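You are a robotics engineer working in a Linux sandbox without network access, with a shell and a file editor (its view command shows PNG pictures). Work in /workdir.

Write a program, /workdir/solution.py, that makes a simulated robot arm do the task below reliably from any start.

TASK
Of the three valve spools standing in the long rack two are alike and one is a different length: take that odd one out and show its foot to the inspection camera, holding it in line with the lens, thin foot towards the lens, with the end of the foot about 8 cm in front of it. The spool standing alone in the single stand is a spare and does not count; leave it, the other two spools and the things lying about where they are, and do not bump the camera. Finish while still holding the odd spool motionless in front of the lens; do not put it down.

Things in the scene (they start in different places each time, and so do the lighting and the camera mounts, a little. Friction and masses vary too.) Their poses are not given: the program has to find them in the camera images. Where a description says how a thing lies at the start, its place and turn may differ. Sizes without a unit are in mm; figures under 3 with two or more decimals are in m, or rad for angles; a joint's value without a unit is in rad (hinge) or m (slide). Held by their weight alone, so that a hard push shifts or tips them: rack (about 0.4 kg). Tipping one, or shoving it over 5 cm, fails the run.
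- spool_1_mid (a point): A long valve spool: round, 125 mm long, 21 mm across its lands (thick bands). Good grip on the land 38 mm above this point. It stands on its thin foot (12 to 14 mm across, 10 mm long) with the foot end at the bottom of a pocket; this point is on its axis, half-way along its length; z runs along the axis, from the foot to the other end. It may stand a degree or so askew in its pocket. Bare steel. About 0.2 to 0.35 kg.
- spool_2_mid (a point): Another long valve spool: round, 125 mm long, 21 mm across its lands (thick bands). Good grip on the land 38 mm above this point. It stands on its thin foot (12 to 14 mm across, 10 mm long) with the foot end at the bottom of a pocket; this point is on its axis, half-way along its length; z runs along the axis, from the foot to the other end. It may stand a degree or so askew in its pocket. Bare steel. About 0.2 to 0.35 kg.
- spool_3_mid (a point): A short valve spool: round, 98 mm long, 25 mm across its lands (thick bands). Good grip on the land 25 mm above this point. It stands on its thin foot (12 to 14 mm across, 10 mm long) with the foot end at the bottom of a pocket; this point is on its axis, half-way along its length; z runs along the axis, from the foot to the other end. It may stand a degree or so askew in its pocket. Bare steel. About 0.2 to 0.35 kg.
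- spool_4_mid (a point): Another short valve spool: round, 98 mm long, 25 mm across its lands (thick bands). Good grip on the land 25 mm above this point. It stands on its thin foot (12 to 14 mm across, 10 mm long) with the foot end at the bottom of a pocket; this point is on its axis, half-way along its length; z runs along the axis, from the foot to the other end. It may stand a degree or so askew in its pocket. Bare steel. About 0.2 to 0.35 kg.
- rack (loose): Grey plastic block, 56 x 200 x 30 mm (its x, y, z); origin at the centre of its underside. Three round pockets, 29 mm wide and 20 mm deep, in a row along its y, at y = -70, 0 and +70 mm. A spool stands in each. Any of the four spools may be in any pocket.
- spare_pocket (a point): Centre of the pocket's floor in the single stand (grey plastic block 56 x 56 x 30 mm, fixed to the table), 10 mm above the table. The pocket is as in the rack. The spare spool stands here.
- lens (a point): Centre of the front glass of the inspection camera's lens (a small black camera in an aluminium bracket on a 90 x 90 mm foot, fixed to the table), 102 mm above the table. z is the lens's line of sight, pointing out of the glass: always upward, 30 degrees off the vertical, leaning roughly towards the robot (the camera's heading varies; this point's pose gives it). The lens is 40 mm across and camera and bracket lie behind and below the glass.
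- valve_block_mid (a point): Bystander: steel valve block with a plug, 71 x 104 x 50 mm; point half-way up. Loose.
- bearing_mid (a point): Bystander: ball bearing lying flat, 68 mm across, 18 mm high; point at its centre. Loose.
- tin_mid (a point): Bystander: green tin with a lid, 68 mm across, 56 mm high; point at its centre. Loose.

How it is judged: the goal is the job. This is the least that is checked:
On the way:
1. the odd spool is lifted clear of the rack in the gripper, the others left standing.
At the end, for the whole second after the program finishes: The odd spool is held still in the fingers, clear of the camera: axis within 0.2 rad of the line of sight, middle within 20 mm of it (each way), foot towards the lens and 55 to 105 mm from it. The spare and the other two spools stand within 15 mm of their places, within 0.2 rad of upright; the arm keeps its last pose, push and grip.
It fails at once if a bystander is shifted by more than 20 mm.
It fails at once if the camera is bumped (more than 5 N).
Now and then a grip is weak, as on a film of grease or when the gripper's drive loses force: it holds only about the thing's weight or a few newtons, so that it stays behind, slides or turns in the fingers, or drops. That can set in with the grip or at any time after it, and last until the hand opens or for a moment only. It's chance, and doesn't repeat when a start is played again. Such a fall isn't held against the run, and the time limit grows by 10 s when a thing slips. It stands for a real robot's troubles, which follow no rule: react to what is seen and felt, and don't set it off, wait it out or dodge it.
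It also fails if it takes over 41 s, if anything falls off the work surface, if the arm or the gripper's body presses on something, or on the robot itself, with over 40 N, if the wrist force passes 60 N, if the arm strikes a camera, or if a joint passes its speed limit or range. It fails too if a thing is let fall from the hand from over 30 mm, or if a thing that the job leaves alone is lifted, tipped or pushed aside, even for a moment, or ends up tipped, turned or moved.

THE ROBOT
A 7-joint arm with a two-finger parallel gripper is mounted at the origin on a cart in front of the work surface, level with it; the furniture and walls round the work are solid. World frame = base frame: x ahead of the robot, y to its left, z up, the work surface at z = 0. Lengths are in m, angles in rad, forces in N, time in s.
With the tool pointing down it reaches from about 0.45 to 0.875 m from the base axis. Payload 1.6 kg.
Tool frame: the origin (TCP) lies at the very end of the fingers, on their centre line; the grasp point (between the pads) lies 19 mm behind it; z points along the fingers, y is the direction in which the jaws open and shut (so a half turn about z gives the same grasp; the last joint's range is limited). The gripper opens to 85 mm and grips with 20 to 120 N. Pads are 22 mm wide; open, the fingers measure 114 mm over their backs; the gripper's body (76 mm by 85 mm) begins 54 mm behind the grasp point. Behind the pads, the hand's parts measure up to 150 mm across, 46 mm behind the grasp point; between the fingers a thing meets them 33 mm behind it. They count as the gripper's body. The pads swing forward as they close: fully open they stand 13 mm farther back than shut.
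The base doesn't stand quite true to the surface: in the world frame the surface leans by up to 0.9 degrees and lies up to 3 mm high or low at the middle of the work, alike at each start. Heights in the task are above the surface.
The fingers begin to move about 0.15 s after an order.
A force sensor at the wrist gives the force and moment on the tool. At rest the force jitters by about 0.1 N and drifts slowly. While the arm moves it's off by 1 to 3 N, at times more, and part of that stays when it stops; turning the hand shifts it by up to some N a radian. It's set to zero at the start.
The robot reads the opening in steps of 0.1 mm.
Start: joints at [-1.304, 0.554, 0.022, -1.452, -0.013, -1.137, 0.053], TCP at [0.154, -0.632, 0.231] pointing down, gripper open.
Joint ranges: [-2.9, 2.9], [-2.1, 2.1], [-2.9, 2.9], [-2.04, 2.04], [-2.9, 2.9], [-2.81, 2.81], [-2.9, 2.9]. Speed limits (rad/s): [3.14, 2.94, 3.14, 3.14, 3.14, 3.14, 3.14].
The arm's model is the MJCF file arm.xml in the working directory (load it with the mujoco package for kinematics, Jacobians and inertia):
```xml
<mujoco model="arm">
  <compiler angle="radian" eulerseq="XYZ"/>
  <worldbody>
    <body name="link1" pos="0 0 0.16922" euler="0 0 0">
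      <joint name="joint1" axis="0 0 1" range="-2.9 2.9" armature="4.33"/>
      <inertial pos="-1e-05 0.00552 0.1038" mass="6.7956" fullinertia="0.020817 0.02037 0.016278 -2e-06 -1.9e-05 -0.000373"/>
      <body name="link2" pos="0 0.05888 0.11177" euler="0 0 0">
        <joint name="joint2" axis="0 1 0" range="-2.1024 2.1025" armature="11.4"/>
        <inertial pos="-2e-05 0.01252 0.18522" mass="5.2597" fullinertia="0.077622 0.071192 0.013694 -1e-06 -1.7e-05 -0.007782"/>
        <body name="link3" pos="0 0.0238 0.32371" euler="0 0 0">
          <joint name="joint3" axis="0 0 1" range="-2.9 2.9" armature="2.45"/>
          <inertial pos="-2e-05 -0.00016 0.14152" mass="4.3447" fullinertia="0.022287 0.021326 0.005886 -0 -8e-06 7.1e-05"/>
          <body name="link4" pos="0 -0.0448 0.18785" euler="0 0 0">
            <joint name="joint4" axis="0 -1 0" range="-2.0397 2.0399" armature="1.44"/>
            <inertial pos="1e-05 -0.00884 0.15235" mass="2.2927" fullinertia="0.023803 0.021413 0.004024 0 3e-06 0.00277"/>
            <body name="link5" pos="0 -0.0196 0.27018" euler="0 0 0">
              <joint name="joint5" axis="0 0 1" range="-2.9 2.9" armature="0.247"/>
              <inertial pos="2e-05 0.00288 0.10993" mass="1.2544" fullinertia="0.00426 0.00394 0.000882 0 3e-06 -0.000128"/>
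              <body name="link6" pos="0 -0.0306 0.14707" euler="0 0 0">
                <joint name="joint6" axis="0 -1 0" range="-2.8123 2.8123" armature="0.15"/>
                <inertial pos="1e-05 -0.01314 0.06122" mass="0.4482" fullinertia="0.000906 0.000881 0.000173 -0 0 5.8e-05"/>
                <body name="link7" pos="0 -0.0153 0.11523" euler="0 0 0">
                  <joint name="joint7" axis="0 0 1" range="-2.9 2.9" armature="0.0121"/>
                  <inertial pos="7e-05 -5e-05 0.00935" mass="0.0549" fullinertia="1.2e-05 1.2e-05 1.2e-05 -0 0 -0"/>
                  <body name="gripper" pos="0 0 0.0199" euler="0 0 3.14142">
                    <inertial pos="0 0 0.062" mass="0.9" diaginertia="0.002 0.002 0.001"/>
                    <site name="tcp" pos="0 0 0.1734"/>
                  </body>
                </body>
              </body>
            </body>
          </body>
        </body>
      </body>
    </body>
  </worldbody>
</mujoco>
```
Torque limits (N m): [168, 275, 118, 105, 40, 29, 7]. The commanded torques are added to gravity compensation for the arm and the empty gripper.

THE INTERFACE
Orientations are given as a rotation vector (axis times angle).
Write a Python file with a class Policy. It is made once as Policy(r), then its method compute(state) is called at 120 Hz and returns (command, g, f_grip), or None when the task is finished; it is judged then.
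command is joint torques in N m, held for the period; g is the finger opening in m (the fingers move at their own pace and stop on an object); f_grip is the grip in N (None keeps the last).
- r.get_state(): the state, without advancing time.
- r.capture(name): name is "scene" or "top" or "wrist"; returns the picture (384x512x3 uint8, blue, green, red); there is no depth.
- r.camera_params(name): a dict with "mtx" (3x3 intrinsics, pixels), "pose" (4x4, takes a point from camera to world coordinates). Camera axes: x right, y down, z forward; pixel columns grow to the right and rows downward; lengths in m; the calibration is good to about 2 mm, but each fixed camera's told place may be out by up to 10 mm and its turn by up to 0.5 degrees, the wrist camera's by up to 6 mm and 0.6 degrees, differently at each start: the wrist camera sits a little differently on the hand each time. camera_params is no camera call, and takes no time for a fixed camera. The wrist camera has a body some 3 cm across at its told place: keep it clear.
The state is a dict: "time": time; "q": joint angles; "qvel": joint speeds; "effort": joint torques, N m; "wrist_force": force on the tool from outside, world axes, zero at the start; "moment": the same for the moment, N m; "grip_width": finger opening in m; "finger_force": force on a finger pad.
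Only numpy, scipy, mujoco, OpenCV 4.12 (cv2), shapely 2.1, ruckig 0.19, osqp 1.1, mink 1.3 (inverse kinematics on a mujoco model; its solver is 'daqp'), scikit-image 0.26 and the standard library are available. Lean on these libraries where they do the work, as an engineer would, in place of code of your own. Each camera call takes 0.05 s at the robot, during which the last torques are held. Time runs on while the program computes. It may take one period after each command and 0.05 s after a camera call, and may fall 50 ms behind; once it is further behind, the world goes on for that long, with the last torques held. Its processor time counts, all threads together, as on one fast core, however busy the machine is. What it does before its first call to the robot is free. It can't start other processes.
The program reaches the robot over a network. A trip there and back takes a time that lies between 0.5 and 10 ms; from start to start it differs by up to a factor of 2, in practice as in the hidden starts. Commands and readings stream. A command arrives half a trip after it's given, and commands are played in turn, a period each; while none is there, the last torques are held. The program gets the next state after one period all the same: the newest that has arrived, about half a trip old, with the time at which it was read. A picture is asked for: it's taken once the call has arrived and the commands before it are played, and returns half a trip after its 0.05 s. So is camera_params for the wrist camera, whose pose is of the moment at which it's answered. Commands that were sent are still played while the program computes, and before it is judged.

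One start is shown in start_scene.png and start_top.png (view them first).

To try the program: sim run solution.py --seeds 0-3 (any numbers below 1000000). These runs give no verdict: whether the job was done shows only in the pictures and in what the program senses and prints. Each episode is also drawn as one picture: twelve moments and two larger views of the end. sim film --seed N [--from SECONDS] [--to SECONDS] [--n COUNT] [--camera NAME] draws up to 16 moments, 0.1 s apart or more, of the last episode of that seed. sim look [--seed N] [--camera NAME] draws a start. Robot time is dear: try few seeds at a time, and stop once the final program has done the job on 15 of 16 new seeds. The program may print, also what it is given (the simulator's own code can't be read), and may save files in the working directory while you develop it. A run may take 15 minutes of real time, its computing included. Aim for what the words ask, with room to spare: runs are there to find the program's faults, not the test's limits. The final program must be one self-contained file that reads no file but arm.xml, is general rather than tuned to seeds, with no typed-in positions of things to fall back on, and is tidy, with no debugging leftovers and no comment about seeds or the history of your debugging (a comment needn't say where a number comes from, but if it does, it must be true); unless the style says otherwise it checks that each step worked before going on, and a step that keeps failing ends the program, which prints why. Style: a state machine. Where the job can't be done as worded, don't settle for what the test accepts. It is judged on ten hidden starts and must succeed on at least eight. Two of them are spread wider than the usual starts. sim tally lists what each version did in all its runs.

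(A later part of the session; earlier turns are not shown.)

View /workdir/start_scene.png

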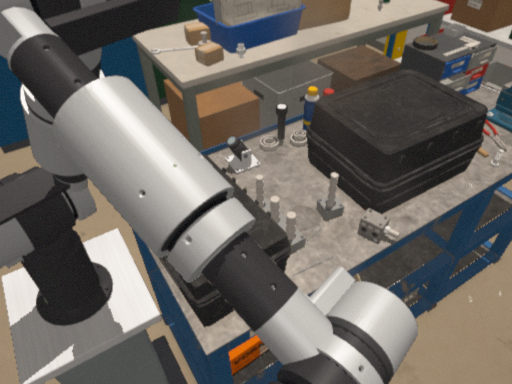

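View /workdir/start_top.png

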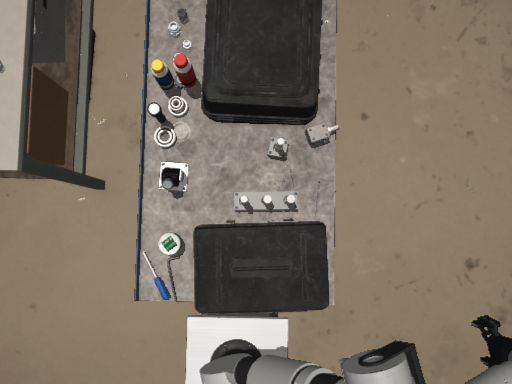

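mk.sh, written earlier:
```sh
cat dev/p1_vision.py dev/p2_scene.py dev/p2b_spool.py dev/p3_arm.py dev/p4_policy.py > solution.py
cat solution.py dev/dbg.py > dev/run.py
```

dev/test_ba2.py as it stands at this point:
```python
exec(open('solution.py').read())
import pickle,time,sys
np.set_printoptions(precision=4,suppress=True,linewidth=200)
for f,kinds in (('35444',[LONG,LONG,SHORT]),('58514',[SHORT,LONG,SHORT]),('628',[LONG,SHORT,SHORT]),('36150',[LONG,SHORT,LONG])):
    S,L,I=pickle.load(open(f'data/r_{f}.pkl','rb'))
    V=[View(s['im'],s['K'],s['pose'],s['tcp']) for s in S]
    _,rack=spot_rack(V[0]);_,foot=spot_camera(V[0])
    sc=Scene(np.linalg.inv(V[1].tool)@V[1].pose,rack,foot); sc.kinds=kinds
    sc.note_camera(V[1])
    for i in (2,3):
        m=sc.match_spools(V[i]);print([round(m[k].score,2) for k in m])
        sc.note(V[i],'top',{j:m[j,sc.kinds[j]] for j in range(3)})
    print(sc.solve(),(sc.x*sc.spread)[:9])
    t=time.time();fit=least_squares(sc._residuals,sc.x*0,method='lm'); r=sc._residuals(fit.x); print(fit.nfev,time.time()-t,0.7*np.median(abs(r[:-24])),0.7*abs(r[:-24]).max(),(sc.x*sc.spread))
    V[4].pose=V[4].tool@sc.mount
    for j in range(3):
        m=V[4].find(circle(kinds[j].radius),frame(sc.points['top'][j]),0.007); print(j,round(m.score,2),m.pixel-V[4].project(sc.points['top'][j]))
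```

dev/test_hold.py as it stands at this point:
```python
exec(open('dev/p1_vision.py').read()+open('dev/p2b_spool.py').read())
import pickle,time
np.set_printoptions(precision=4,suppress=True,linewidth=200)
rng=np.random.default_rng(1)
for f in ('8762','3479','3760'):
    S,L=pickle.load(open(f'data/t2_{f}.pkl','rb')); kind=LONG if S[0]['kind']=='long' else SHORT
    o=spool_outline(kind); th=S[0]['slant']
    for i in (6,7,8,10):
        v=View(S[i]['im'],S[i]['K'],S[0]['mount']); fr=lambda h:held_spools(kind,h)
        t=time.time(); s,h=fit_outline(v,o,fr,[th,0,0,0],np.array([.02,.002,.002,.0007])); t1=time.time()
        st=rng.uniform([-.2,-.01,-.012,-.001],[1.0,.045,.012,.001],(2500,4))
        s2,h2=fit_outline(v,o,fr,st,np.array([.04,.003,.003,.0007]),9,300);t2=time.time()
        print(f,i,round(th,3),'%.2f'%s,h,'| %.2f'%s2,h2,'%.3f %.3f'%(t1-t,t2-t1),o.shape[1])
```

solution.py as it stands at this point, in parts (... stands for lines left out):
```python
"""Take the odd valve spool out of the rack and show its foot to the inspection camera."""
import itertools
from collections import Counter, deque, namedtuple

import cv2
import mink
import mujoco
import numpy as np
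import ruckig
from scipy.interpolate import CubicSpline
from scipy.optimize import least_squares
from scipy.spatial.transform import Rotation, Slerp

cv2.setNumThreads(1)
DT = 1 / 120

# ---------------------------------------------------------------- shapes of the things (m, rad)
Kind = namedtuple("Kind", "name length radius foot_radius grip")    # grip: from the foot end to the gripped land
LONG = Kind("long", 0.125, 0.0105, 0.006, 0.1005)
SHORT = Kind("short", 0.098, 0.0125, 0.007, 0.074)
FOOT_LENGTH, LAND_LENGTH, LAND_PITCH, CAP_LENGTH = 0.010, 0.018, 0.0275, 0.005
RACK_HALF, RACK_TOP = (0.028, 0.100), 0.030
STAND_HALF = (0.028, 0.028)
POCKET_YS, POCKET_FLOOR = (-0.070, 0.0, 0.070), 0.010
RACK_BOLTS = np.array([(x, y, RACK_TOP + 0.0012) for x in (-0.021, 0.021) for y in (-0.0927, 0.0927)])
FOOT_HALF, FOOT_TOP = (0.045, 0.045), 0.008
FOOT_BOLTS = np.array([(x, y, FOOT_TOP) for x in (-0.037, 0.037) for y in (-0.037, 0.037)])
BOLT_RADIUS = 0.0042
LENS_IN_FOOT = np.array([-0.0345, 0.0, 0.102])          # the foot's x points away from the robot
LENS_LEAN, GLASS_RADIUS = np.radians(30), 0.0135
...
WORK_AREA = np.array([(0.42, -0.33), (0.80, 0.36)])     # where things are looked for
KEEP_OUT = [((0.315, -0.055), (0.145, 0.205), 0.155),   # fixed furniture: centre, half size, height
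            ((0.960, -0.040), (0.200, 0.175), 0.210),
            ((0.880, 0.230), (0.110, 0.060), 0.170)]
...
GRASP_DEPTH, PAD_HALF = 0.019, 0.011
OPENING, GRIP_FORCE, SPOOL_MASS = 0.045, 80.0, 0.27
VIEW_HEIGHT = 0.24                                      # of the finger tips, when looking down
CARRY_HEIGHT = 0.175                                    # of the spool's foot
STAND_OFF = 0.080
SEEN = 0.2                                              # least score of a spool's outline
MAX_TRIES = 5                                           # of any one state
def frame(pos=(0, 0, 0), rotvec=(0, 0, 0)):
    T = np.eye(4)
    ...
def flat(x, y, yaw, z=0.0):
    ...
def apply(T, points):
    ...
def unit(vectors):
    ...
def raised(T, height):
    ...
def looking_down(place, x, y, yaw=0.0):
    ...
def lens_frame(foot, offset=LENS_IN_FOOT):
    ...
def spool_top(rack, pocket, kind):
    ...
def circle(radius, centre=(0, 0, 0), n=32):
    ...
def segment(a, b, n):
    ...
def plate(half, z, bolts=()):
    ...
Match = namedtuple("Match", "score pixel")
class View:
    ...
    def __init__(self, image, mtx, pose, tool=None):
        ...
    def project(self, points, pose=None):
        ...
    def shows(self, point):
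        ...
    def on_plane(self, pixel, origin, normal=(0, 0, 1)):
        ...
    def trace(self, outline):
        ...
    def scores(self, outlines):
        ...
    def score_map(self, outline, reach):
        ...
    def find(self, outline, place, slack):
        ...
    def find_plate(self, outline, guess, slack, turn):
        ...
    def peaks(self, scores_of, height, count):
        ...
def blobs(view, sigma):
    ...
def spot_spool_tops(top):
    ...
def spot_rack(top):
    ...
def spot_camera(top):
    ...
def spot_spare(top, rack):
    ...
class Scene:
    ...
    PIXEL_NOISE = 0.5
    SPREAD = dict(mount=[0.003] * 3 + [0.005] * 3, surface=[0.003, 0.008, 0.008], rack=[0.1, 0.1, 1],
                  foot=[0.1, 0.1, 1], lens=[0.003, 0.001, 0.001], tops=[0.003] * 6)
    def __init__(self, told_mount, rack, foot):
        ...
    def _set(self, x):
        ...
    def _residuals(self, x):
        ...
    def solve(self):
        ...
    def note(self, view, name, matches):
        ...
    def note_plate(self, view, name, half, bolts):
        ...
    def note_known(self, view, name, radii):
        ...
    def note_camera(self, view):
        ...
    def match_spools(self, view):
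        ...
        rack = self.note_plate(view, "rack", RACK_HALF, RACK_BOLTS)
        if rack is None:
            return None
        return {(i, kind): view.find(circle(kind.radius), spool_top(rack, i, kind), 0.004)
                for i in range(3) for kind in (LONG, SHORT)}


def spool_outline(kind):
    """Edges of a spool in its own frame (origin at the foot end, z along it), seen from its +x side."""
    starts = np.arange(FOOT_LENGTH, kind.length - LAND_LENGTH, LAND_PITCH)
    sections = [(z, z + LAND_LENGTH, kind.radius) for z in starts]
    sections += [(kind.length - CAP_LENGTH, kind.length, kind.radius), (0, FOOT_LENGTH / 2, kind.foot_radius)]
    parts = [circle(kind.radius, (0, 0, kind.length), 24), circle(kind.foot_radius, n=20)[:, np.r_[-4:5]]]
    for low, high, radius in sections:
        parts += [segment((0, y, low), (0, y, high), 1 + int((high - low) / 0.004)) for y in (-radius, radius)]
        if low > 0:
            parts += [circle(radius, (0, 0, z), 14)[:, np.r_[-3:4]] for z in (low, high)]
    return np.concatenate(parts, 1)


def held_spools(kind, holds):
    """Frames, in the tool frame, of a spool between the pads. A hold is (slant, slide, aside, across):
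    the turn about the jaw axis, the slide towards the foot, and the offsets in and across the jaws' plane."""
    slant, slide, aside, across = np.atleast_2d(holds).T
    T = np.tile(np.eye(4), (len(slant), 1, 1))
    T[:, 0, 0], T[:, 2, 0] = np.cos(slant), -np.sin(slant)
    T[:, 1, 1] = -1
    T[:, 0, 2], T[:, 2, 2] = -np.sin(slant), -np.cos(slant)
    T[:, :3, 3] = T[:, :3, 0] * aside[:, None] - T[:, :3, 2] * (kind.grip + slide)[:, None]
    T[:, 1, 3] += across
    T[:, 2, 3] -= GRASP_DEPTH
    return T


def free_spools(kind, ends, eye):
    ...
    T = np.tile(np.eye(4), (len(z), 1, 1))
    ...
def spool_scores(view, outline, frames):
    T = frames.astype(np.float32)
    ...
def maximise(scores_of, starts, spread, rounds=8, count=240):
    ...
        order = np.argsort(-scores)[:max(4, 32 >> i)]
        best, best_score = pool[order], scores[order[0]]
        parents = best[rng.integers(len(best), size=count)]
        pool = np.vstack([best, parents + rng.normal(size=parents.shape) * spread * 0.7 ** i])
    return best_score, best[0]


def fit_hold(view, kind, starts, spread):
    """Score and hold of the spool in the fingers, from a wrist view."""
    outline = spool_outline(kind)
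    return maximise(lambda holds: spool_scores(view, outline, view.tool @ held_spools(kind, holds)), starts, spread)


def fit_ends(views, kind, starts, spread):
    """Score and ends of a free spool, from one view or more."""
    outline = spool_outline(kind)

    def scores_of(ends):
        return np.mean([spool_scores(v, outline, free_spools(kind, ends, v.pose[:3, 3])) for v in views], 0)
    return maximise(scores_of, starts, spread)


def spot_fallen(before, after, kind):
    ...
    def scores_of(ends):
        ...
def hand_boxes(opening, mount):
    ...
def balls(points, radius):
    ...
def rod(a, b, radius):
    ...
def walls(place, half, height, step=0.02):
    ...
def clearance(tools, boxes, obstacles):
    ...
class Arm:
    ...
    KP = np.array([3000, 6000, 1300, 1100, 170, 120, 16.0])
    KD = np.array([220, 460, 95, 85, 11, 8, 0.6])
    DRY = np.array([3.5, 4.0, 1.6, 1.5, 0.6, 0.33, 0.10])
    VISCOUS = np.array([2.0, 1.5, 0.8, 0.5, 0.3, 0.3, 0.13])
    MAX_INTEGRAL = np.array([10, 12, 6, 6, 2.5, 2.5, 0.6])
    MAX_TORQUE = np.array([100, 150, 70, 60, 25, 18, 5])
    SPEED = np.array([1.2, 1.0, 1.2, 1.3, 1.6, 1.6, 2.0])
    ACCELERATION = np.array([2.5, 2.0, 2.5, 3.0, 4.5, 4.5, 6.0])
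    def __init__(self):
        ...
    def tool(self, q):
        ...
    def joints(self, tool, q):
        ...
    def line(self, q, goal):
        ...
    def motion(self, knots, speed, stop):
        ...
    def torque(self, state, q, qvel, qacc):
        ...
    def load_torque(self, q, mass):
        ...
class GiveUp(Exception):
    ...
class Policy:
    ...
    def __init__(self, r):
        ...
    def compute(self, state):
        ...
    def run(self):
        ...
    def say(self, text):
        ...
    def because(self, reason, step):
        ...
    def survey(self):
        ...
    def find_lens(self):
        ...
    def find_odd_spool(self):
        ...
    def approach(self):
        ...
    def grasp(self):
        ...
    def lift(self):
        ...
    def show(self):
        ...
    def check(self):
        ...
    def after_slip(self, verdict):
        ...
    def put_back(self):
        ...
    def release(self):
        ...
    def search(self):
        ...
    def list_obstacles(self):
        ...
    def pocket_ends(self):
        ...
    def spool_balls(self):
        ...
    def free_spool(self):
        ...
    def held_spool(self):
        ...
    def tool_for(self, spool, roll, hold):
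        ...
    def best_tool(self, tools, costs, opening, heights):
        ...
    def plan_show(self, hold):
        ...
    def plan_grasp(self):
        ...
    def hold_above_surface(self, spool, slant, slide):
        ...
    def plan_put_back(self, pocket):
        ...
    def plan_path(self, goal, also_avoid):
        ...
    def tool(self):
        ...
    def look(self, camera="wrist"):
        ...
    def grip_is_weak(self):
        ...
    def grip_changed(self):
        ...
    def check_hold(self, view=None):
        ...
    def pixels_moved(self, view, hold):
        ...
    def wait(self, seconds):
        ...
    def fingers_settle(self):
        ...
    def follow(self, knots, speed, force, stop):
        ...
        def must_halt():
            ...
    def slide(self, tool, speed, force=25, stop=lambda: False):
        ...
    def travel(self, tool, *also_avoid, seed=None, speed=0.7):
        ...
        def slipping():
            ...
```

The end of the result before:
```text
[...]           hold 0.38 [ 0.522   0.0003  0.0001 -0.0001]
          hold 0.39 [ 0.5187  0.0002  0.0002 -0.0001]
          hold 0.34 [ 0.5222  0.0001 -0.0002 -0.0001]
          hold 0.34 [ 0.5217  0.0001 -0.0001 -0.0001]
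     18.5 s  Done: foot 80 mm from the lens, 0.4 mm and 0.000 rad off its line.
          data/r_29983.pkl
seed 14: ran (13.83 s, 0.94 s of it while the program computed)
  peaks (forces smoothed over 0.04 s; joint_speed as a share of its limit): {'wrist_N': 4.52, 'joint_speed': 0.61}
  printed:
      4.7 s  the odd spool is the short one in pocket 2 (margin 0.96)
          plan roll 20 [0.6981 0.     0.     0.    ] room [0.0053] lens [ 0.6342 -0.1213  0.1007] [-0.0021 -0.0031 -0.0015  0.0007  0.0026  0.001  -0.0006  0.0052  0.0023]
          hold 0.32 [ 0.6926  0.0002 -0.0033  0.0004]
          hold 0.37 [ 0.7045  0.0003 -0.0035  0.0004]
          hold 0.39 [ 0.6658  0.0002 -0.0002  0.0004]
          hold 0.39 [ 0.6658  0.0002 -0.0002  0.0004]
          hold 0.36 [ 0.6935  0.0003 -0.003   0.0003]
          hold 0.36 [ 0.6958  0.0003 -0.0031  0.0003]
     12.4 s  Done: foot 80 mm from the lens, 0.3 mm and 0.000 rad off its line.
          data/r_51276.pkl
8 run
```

```bash
cd /workdir; cat > dev/show.py <<'E'
exec(open('solution.py').read())
import pickle,sys
ims=[]
for a in sys.argv[1:]:
    f,idx=a.split(':'); S,L,I=pickle.load(open(f'data/r_{f}.pkl','rb')); kind=LONG if I['kind']=='long' else SHORT
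    for i in (map(int,idx.split(',')) if idx else range(len(S))):
        s=S[i]; im=s['im'].copy(); v=View(im,s['K'],s['pose'],s['tcp'])
        if s['hold'] is not None and s['name']=='wrist':
            for p in v.project(apply(s['tcp']@held_spools(kind,s['hold'])[0],spool_outline(kind)[0])): cv2.circle(im,(round(p[0]),round(p[1])),0,(0,0,255),1)
        cv2.putText(im,'%s #%d t=%.1f'%(f,i,s['t']),(5,18),0,0.6,(0,255,255),2); ims.append(im)
while len(ims)%4: ims.append(0*ims[0])
cv2.imwrite('m.png',np.vstack([np.hstack(ims[k:k+4]) for k in range(0,len(ims),4)]))
E
python dev/show.py 69189:4,5,6,7,8,9,10,11 97337:5,6,8,9 29983:4,5,6,7
```

View /workdir/m.png

```bash
cd /workdir; sim tally
```

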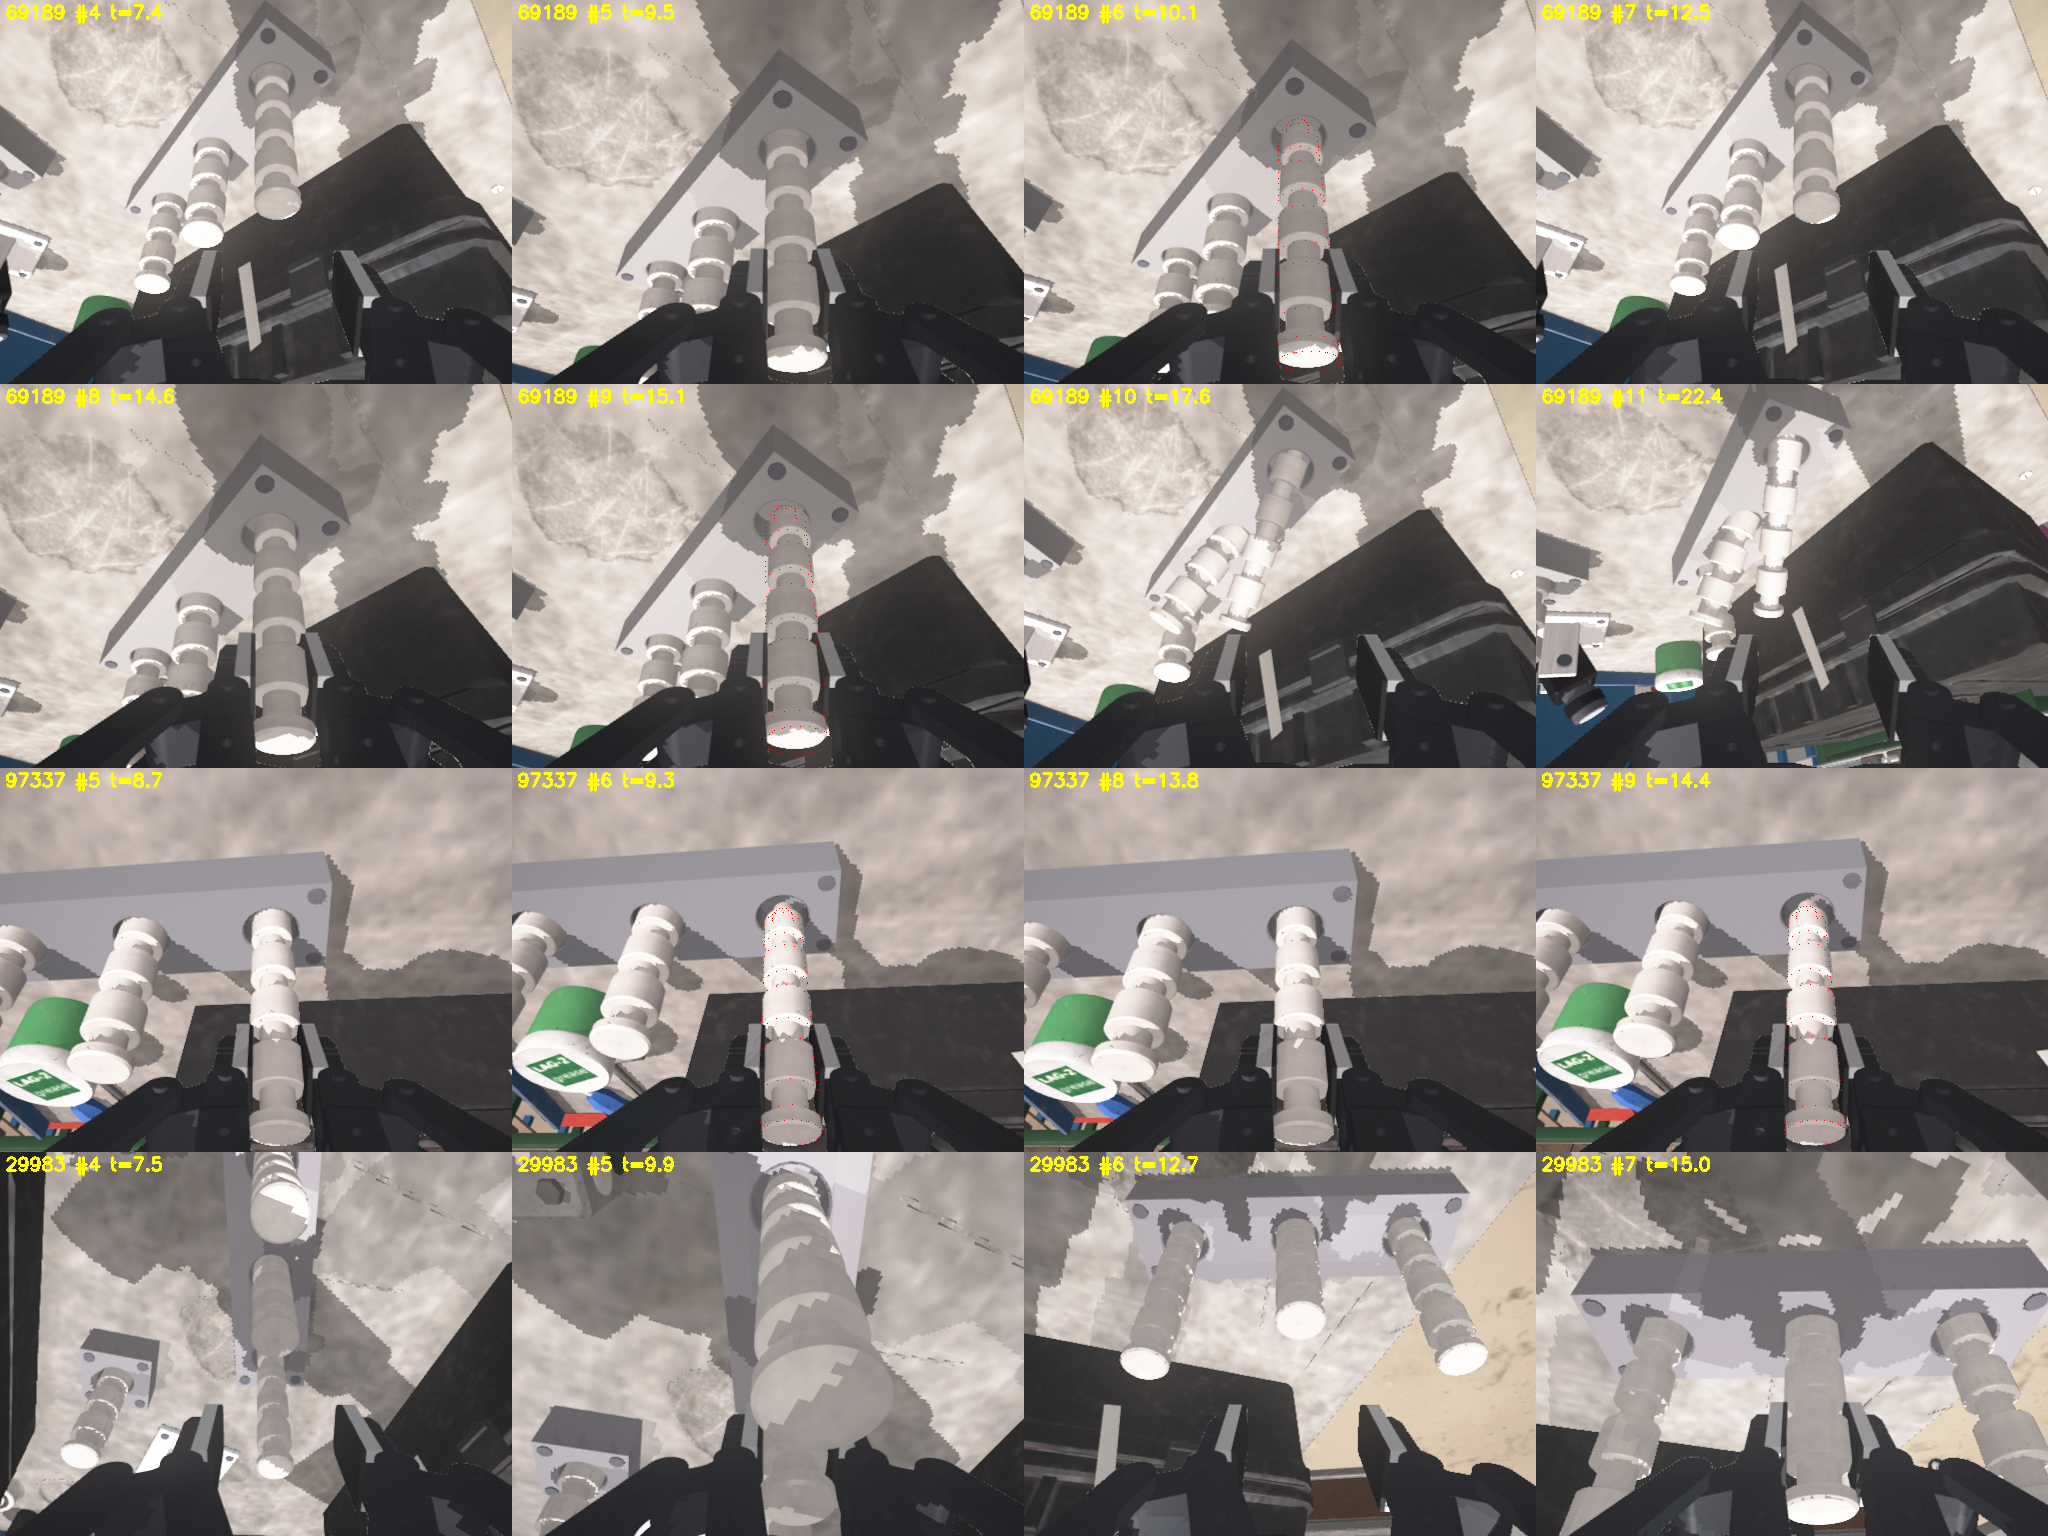

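```text
version 1, dev/probe.py: 1 runs, on seeds 0; peak wrist force 0 N, highest fall 0 mm, largest shift of a thing to be left alone 0 mm
version 2, dev/run.py: 1 runs, on seeds 0; peak wrist force 2 N, highest fall 0 mm, largest shift of a thing to be left alone 0 mm
version 3, dev/run.py: 3 runs, on seeds 0-2; peak wrist force 6 N, highest fall 0 mm, largest shift of a thing to be left alone 0 mm
version 4, dev/run.py: 4 runs, on seeds 3-6; peak wrist force 7 N, highest fall 0 mm, largest shift of a thing to be left alone 0 mm
version 5, dev/run.py: 8 runs, on seeds 7-14; peak wrist force 9 N, highest fall 0 mm, largest shift of a thing to be left alone 0 mm
The program as it stands hasn't run.
```

```bash
cd /workdir; cat > dev/learn.py <<'E'
exec(open('solution.py').read())
import pickle,glob
np.set_printoptions(precision=3,suppress=True,linewidth=200)
PL={'2187':.5236,'74157':.5236,'6527':.5236,'97337':.5236,'40359':.5236,'51276':.698,'69189':.5236,'35444':.5236,'36150':.611,'58514':.5236,'628':.5236}
D={LONG:[],SHORT:[]}
for f,th in PL.items():
    S,L,I=pickle.load(open(f'data/r_{f}.pkl','rb')); kind=LONG if I['kind']=='long' else SHORT
    o=spool_outline(kind)
    for s in [s for s in S if s['hold'] is not None][:3]:
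        v=View(s['im'],s['K'],s['pose'],s['tcp'])
        sl=0.005 if f in('58514','628') else 0
        sc,h=maximise(lambda H:spool_scores(v,o,v.tool@held_spools(kind,H))-0.05*((H[:,0]-th)/0.02)**2,[th,sl,0,0],np.array([.01,.002,.003,.0007]))
        D[kind].append((v,v.tool@held_spools(kind,h))); print(f,round(sc,2),h*1000)
def scan(kind,name,fn,z,r):
    best=[]
    for dz in np.arange(-.003,.0031,.00025):
        for dr in np.arange(-.0015,.0011,.00025):
            o=fn(z+dz,r+dr); best.append((np.mean([spool_scores(v,o,T)[0] for v,T in D[kind][::2]]),z+dz,r+dr))
    b=max(best); print(kind.name,name,'z %.1f r %.1f -> %.2f z %.2f r %.2f (nominal %.2f)'%(z*1e3,r*1e3,b[0],b[1]*1e3,b[2]*1e3,best[12*11+6][0]))
def arc(a0,a1):
    def f(z,r):
        c=circle(r,(0,0,z),36); k=np.arange(a0//10,a1//10+1); return c[:,np.r_[k,-k]]
    return f
for kind in D:
    R=kind.radius
    scan(kind,'foot',arc(0,80),0,kind.foot_radius)
    for z in np.arange(FOOT_LENGTH, kind.length - LAND_LENGTH, LAND_PITCH):
        scan(kind,'low near',arc(0,40),z,R);scan(kind,'low side',arc(50,80),z,R); scan(kind,'high near',arc(0,80),z+.018,R); scan(kind,'high far',arc(100,130),z+.018,R)
        scan(kind,'neck base',arc(0,80),z+.018,R*.62)
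        scan(kind,'sides',lambda z,r:np.concatenate([segment((0,y,z+.003),(0,y,z+.015),5) for y in (-r,r)],1),z,R)
    z=kind.length
    scan(kind,'cap low',arc(0,80),z-.005,R);scan(kind,'cap near',arc(0,80),z,R);scan(kind,'cap far',arc(100,180),z,R)
E
python dev/learn.py
```

```text
2187 0.38 [509.227   0.395  -0.749   0.483]
2187 0.36 [505.665   0.291  -0.599   0.429]
2187 0.32 [517.66    1.139  -2.107   0.638]
74157 0.39 [520.121   0.777  -2.196  -0.453]
74157 0.43 [521.36    0.757  -2.222  -0.316]
74157 0.34 [515.839   1.219  -2.805  -0.567]
6527 0.35 [524.981   0.647  -3.12    0.419]
6527 0.42 [508.33   -0.019  -0.389   0.198]
6527 0.35 [524.676   0.798  -3.747   0.216]
97337 0.41 [522.977   2.618  -4.938  -0.231]
97337 0.4 [517.889   0.669  -1.251   0.018]
97337 0.4 [516.82    0.268  -0.113   0.001]
40359 0.37 [508.816   0.415  -0.543  -0.393]
40359 0.45 [507.858   0.153  -0.189  -0.427]
40359 0.38 [509.724   0.276  -0.434  -0.401]
51276 0.37 [700.009   0.177  -3.161   0.371]
51276 0.35 [703.151   0.299  -3.297   0.319]
51276 0.36 [697.511   0.326  -3.115   0.323]
69189 0.29 [521.024   0.553   1.66    1.077]
69189 0.3 [520.418   1.871   1.3     1.07 ]
35444 0.45 [524.435   1.212   0.151   0.776]
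35444 0.42 [523.498   0.845   0.948   0.778]
35444 0.31 [524.785   1.051   0.386   0.841]
36150 0.39 [601.538   0.844  -0.039   0.431]
36150 0.43 [603.509   0.868   0.076   0.489]
36150 0.4 [602.236   0.901  -0.411   0.392]
58514 0.43 [526.975   6.243  -2.722   0.522]
58514 0.46 [528.806   6.344  -2.919   0.565]
58514 0.38 [524.235   6.384  -3.198   0.558]
628 0.43 [523.945   5.561  -2.69    0.733]
628 0.49 [524.724   5.474  -2.347   0.653]
628 0.36 [525.88    5.486  -2.531   0.774]
long foot z 0.0 r 6.0 -> 0.51 z -1.50 r 5.25 (nominal 0.45)
long low near z 10.0 r 10.5 -> 0.34 z 9.50 r 9.25 (nominal 0.14)
long low side z 10.0 r 10.5 -> 0.58 z 12.25 r 10.75 (nominal 0.43)
long high near z 28.0 r 10.5 -> 0.51 z 27.75 r 10.50 (nominal 0.50)
long high far z 28.0 r 10.5 -> 0.25 z 25.00 r 11.25 (nominal 0.12)
long neck base z 28.0 r 6.5 -> 0.42 z 29.25 r 7.01 (nominal 0.36)
long sides z 10.0 r 10.5 -> 0.57 z 7.00 r 10.50 (nominal 0.53)
long low near z 37.5 r 10.5 -> 0.25 z 34.50 r 11.00 (nominal 0.02)
long low side z 37.5 r 10.5 -> 0.45 z 39.75 r 10.50 (nominal 0.21)
long high near z 55.5 r 10.5 -> 0.48 z 55.25 r 10.50 (nominal 0.48)
long high far z 55.5 r 10.5 -> 0.45 z 54.25 r 10.75 (nominal 0.30)
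long neck base z 55.5 r 6.5 -> 0.39 z 56.50 r 6.76 (nominal 0.28)
long sides z 37.5 r 10.5 -> 0.66 z 35.25 r 10.50 (nominal 0.65)
long low near z 65.0 r 10.5 -> 0.15 z 62.00 r 11.50 (nominal -0.06)
long low side z 65.0 r 10.5 -> 0.50 z 68.00 r 10.75 (nominal 0.12)
long high near z 83.0 r 10.5 -> 0.37 z 83.25 r 11.00 (nominal 0.32)
long high far z 83.0 r 10.5 -> 0.40 z 83.25 r 9.50 (nominal 0.18)
long neck base z 83.0 r 6.5 -> 0.29 z 80.25 r 7.51 (nominal 0.23)
long sides z 65.0 r 10.5 -> 0.72 z 62.75 r 10.50 (nominal 0.64)
long low near z 92.5 r 10.5 -> 0.15 z 93.00 r 9.00 (nominal -0.04)
long low side z 92.5 r 10.5 -> 0.43 z 93.00 r 9.75 (nominal 0.21)
long high near z 110.5 r 10.5 -> 0.36 z 109.00 r 9.00 (nominal 0.24)
long high far z 110.5 r 10.5 -> 0.42 z 110.75 r 9.25 (nominal 0.10)
long neck base z 110.5 r 6.5 -> 0.32 z 107.75 r 6.76 (nominal 0.22)
long sides z 92.5 r 10.5 -> 0.57 z 89.50 r 9.50 (nominal 0.20)
long cap low z 120.0 r 10.5 -> 0.19 z 121.00 r 10.50 (nominal 0.12)
long cap near z 125.0 r 10.5 -> 0.37 z 124.00 r 9.00 (nominal 0.34)
long cap far z 125.0 r 10.5 -> 0.68 z 125.50 r 9.75 (nominal 0.63)
short foot z 0.0 r 7.0 -> 0.59 z -0.50 r 6.75 (nominal 0.58)
short low near z 10.0 r 12.5 -> 0.27 z 11.25 r 11.75 (nominal 0.07)
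short low side z 10.0 r 12.5 -> 0.70 z 12.00 r 12.50 (nominal 0.31)
short high near z 28.0 r 12.5 -> 0.54 z 28.00 r 12.50 (nominal 0.54)
short high far z 28.0 r 12.5 -> 0.40 z 26.75 r 13.00 (nominal 0.30)
short neck base z 28.0 r 7.8 -> 0.38 z 29.25 r 8.00 (nominal 0.22)
short sides z 10.0 r 12.5 -> 0.57 z 10.75 r 12.75 (nominal 0.54)
short low near z 37.5 r 12.5 -> 0.15 z 34.50 r 12.75 (nominal -0.01)
short low side z 37.5 r 12.5 -> 0.55 z 40.25 r 12.50 (nominal 0.07)
short high near z 55.5 r 12.5 -> 0.52 z 55.50 r 12.50 (nominal 0.52)
short high far z 55.5 r 12.5 -> 0.32 z 56.25 r 11.25 (nominal 0.07)
short neck base z 55.5 r 7.8 -> 0.36 z 56.50 r 8.00 (nominal 0.20)
short sides z 37.5 r 12.5 -> 0.72 z 35.00 r 12.50 (nominal 0.71)
short low near z 65.0 r 12.5 -> 0.19 z 68.00 r 12.75 (nominal -0.06)
short low side z 65.0 r 12.5 -> 0.43 z 67.25 r 12.25 (nominal 0.15)
short high near z 83.0 r 12.5 -> 0.39 z 82.25 r 11.50 (nominal 0.28)
short high far z 83.0 r 12.5 -> 0.46 z 83.75 r 11.00 (nominal 0.18)
short neck base z 83.0 r 7.8 -> 0.36 z 83.50 r 7.75 (nominal 0.20)
short sides z 65.0 r 12.5 -> 0.50 z 62.00 r 11.00 (nominal 0.40)
short cap low z 93.0 r 12.5 -> 0.33 z 93.75 r 12.00 (nominal 0.10)
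short cap near z 98.0 r 12.5 -> 0.44 z 97.75 r 12.00 (nominal 0.43)
short cap far z 98.0 r 12.5 -> 0.58 z 98.50 r 11.75 (nominal 0.51)
```

```bash
cd /workdir; python - <<'E'
s=open('dev/p2b_spool.py').read()
a=s.index('def spool_outline'); b=s.index('def held_spools')
s=s[:a]+'''@functools.cache
def spool_outline(kind, gripped=False):
    """The edges that show on a spool seen from its +x side, in its frame (origin at the foot end, z along it)."""
    def arc(radius, z, degrees):
        return circle(radius, (0, 0, z), 36)[:, np.array(degrees) // 10]

    def sides(radius, low, high, n):
        return [segment((0, y, low), (0, y, high), n) for y in (-radius, radius)]

    near, flanks = range(-80, 81, 20), (-80, -60, -50, 50, 60, 80)
    parts = [arc(kind.foot_radius, -0.0007, near), *sides(kind.foot_radius, 0, 0.004, 1),
             circle(kind.radius - 0.0007, (0, 0, kind.length + 0.0003), 28),
             arc(kind.radius - 0.0003, kind.length - CAP_LENGTH, flanks)]
    for low in np.arange(FIRST_LAND, kind.length - LAND_LENGTH, LAND_PITCH):
        high = low + LAND_LENGTH
        parts += [arc(kind.radius, low, flanks), arc(kind.radius, high, near),
                  arc(0.64 * kind.radius, high + 0.001, range(-60, 61, 30))]
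        if not (gripped and low < kind.grip < high):
            parts += sides(kind.radius, low, high, 6)
    return np.concatenate(parts, 1)


'''+s[b:]
a=s.index('def fit_hold'); b=s.index('def fit_ends')
s=s[:a]+'''def fit_hold(view, kind, starts, spread, expected=None):
    """Score and hold of the spool in the fingers, from a wrist view. One view tells depth poorly,
    so the fit can be drawn towards an expected hold."""
    def scores_of(holds):
        scores = spool_scores(view, spool_outline(kind, True), view.tool @ held_spools(kind, holds))
        return scores if expected is None else scores - 0.01 * (((holds - expected) / spread)[:, :3] ** 2).sum(1)
    return maximise(scores_of, starts, spread)


'''+s[b:]
open('dev/p2b_spool.py','w').write(s)
s=open('dev/p1_vision.py').read()
s=s.replace('FOOT_LENGTH, LAND_LENGTH, LAND_PITCH, CAP_LENGTH = 0.010, 0.018, 0.0275, 0.005','FIRST_LAND, LAND_LENGTH, LAND_PITCH, CAP_LENGTH = 0.012, 0.016, 0.0275, 0.004').replace('0.0105, 0.006,','0.0105, 0.0056,').replace('0.0125, 0.007,','0.0125, 0.0067,').replace('import itertools','import functools\nimport itertools')
open('dev/p1_vision.py','w').write(s)
E
sh dev/mk.sh
cat > dev/test_slip.py <<'E'
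exec(open('solution.py').read())
import pickle,glob
np.set_printoptions(precision=1,suppress=True,linewidth=200)
PL={'2187':.5236,'74157':.5236,'6527':.5236,'97337':.5236,'40359':.5236,'51276':.698,'69189':.5236,'35444':.5236,'36150':.611,'58514':.5236,'628':.5236}
for f,th in PL.items():
    S,L,I=pickle.load(open(f'data/r_{f}.pkl','rb')); kind=LONG if I['kind']=='long' else SHORT
    k=[i for i,s in enumerate(S) if s['hold'] is not None]
    k=[k[0]-1]+[i for n,i in enumerate(k) if i==k[0]+n]
    h=np.array([th,0,0,0]); o=spool_outline(kind,True)
    for n,i in enumerate(k):
        s=S[i]; v=View(s['im'],s['K'],s['pose'],s['tcp'])
        sp=np.array([.02,.002,.002,.0007]) if n==0 else np.array([.006,.0006,.0006,.0004])
        sc,h2=fit_hold(v,kind,h,sp,h)
        starts = np.random.default_rng(0).uniform((-0.3, -0.035, -0.02, -0.001), (1.7, 0.05, 0.012, 0.001), (5000, 4))
        g,hg=fit_hold(v,kind,starts,np.array([0.04, 0.003, 0.003, 0.0005]))
        off=[fit_hold(v,kind,h2+d,np.array([.006,.0006,.0006,.0004]),h2+d)[0] for d in ([0,.004,0,0],[.08,0,0,0],[0,.0275,0,0])]
        print(f,i,'%.2f'%sc,h2*1e3,'| %.2f'%g,hg*1e3,np.round(off,2)*100)
        if n==0: h=h2
E
python dev/test_slip.py
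```

```text
2187 5 0.44 [507.1   1.3  -1.2   0.6] | 0.49 [472.8  -1.3   2.5   0.5] [25. 25. 30.]
2187 6 0.45 [503.    1.3  -1.2   0.6] | 0.51 [479.2  -0.9   1.9   0.6] [23. 23. 32.]
2187 7 0.43 [503.    1.3  -1.1   0.6] | 0.48 [476.9  -1.    2.2   0.5] [25. 25. 27.]
2187 8 0.39 [503.7   1.4  -1.4   0.7] | 0.44 [476.   -0.8   1.6   0.6] [19. 17. 29.]
2187 9 0.39 [504.4   1.5  -1.5   0.7] | 0.44 [479.1  -0.5   1.2   0.6] [19. 17. 29.]
74157 5 0.46 [518.8  -0.3   0.3  -0.7] | 0.51 [483.8  -1.    2.2  -0.7] [25. 24. 33.]
74157 6 0.45 [513.3  -0.2   0.3  -0.6] | 0.49 [490.5  -0.6   1.7  -0.6] [23. 22. 34.]
74157 7 0.47 [515.9  -0.3   0.3  -0.6] | 0.53 [493.4  -0.6   1.7  -0.6] [25. 27. 33.]
74157 8 0.45 [517.   -0.3   0.2  -0.6] | 0.48 [485.   -1.    2.1  -0.7] [19. 19. 32.]
74157 9 0.45 [517.5  -0.3   0.2  -0.6] | 0.48 [485.4  -0.8   1.9  -0.7] [19. 19. 32.]
6527 5 0.45 [511.   -0.4  -0.1   0.2] | 0.49 [468.8  -1.4   2.    0.3] [23. 25. 31.]
6527 6 0.44 [508.   -0.4  -0.1   0.3] | 0.48 [481.5  -1.    1.7   0.3] [23. 21. 29.]
6527 7 0.49 [507.   -0.3  -0.    0.2] | 0.53 [483.3  -1.1   1.9   0.2] [24. 26. 33.]
6527 8 0.44 [504.8  -0.4  -0.1   0.2] | 0.49 [481.8  -1.    1.5   0.3] [22. 25. 29.]
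6527 9 0.44 [505.4  -0.4  -0.1   0.2] | 0.49 [483.3  -0.9   1.2   0.2] [22. 25. 29.]
97337 5 0.47 [502.    0.9  -0.5  -0.4] | 0.51 [475.6  -0.8   1.9  -0.5] [24. 25. 31.]
97337 6 0.50 [498.9   1.   -0.6  -0.3] | 0.53 [481.1  -0.6   1.6  -0.4] [23. 27. 34.]
40359 5 0.55 [492.6  -0.2   0.4  -0.3] | 0.58 [482.7  -0.4   0.7  -0.3] [25. 32. 31.]
40359 6 0.57 [491.3  -0.2   0.5  -0.4] | 0.57 [486.5  -0.2   0.5  -0.4] [22. 33. 34.]
40359 7 0.63 [492.   -0.3   0.5  -0.4] | 0.63 [490.4  -0.3   0.6  -0.4] [26. 35. 38.]
40359 8 0.49 [489.9  -0.2   0.4  -0.3] | 0.50 [487.9  -0.3   0.5  -0.3] [19. 26. 25.]
40359 9 0.49 [489.9  -0.2   0.4  -0.3] | 0.49 [487.   -0.3   0.6  -0.3] [19. 26. 26.]
51276 5 0.36 [693.    0.1  -1.1   0.4] | 0.38 [654.6   0.2  -0.3   0.5] [17. 19. 19.]
51276 6 0.43 [693.3   0.1  -1.2   0.4] | 0.47 [651.8   0.2  -0.1   0.5] [19. 22. 23.]
51276 7 0.40 [690.8   0.3  -1.4   0.5] | 0.46 [656.9   0.4  -0.2   0.5] [20. 21. 28.]
51276 8 0.37 [689.3   0.1  -1.3   0.4] | 0.46 [652.6   0.2  -0.1   0.4] [16. 23. 24.]
51276 9 0.38 [690.5   0.1  -1.4   0.4] | 0.46 [650.9   0.1   0.    0.4] [16. 23. 24.]
69189 5 0.48 [514.3   0.9  -0.5   0.3] | 0.48 [524.    1.6  -1.5   0.4] [22. 25. 34.]
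69189 6 0.28 [517.7   1.6   0.5   1.2] | 0.34 [509.9   0.5   2.2   1.2] [15. 23. 26.]
35444 5 0.44 [509.3   0.9   0.8   0.9] | 0.46 [494.7   0.9   0.5   1. ] [23. 34. 22.]
35444 6 0.49 [510.2   0.9   1.1   0.8] | 0.49 [508.6   0.9   1.2   0.8] [26. 27. 22.]
35444 7 0.43 [511.4   1.    1.    0.9] | 0.44 [527.4   1.1   0.3   0.9] [24. 29. 22.]
35444 8 0.36 [514.4   0.9   0.8   0.9] | 0.38 [528.2   1.3  -0.2   1. ] [20. 22. 20.]
35444 9 0.36 [513.7   0.9   0.8   0.9] | 0.38 [527.5   1.3  -0.1   0.9] [20. 22. 19.]
36150 5 0.52 [590.9   0.7   0.6   0.8] | 0.53 [581.1   0.6   0.6   0.7] [25. 32. 29.]
36150 6 0.57 [587.9   0.7   0.5   0.7] | 0.57 [585.6   0.6   0.5   0.8] [20. 28. 29.]
36150 7 0.59 [591.9   0.8   0.4   0.7] | 0.60 [594.4   1.    0.1   0.7] [24. 30. 34.]
36150 8 0.54 [588.2   0.7   0.3   0.8] | 0.55 [580.5   0.7   0.4   0.8] [24. 32. 31.]
36150 9 0.54 [587.5   0.7   0.4   0.8] | 0.55 [584.1   0.7   0.3   0.8] [24. 33. 31.]
58514 5 0.47 [516.    5.7  -1.6   0.4] | 0.57 [529.5   6.6  -3.1   0.5] [29. 30. 36.]
58514 6 0.55 [517.1   6.   -1.8   0.5] | 0.56 [524.7   6.5  -2.7   0.5] [26. 27. 35.]
58514 7 0.58 [517.8   6.   -1.8   0.5] | 0.61 [527.1   6.6  -3.    0.6] [28. 26. 39.]
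58514 8 0.46 [514.3   5.9  -2.    0.4] | 0.43 [562.3   9.9  -8.5   0.7] [21. 26. 27.]
58514 9 0.46 [514.2   6.   -2.    0.4] | 0.48 [523.2   6.6  -3.1   0.5] [21. 26. 27.]
628 5 0.51 [513.4   4.8  -1.1   0.4] | 0.58 [515.9   5.2  -1.8   0.5] [28. 24. 38.]
628 6 0.56 [513.7   5.   -1.2   0.6] | 0.58 [541.2   7.6  -5.3   0.8] [26. 23. 40.]
628 7 0.60 [513.8   4.9  -1.2   0.6] | 0.61 [518.2   5.3  -1.8   0.6] [26. 26. 41.]
628 8 0.45 [513.    5.1  -1.5   0.6] | 0.47 [523.8   6.2  -3.3   0.8] [23. 23. 32.]
628 9 0.45 [513.    5.   -1.4   0.7] | 0.48 [524.7   6.1  -3.2   0.8] [23. 23. 32.]
```

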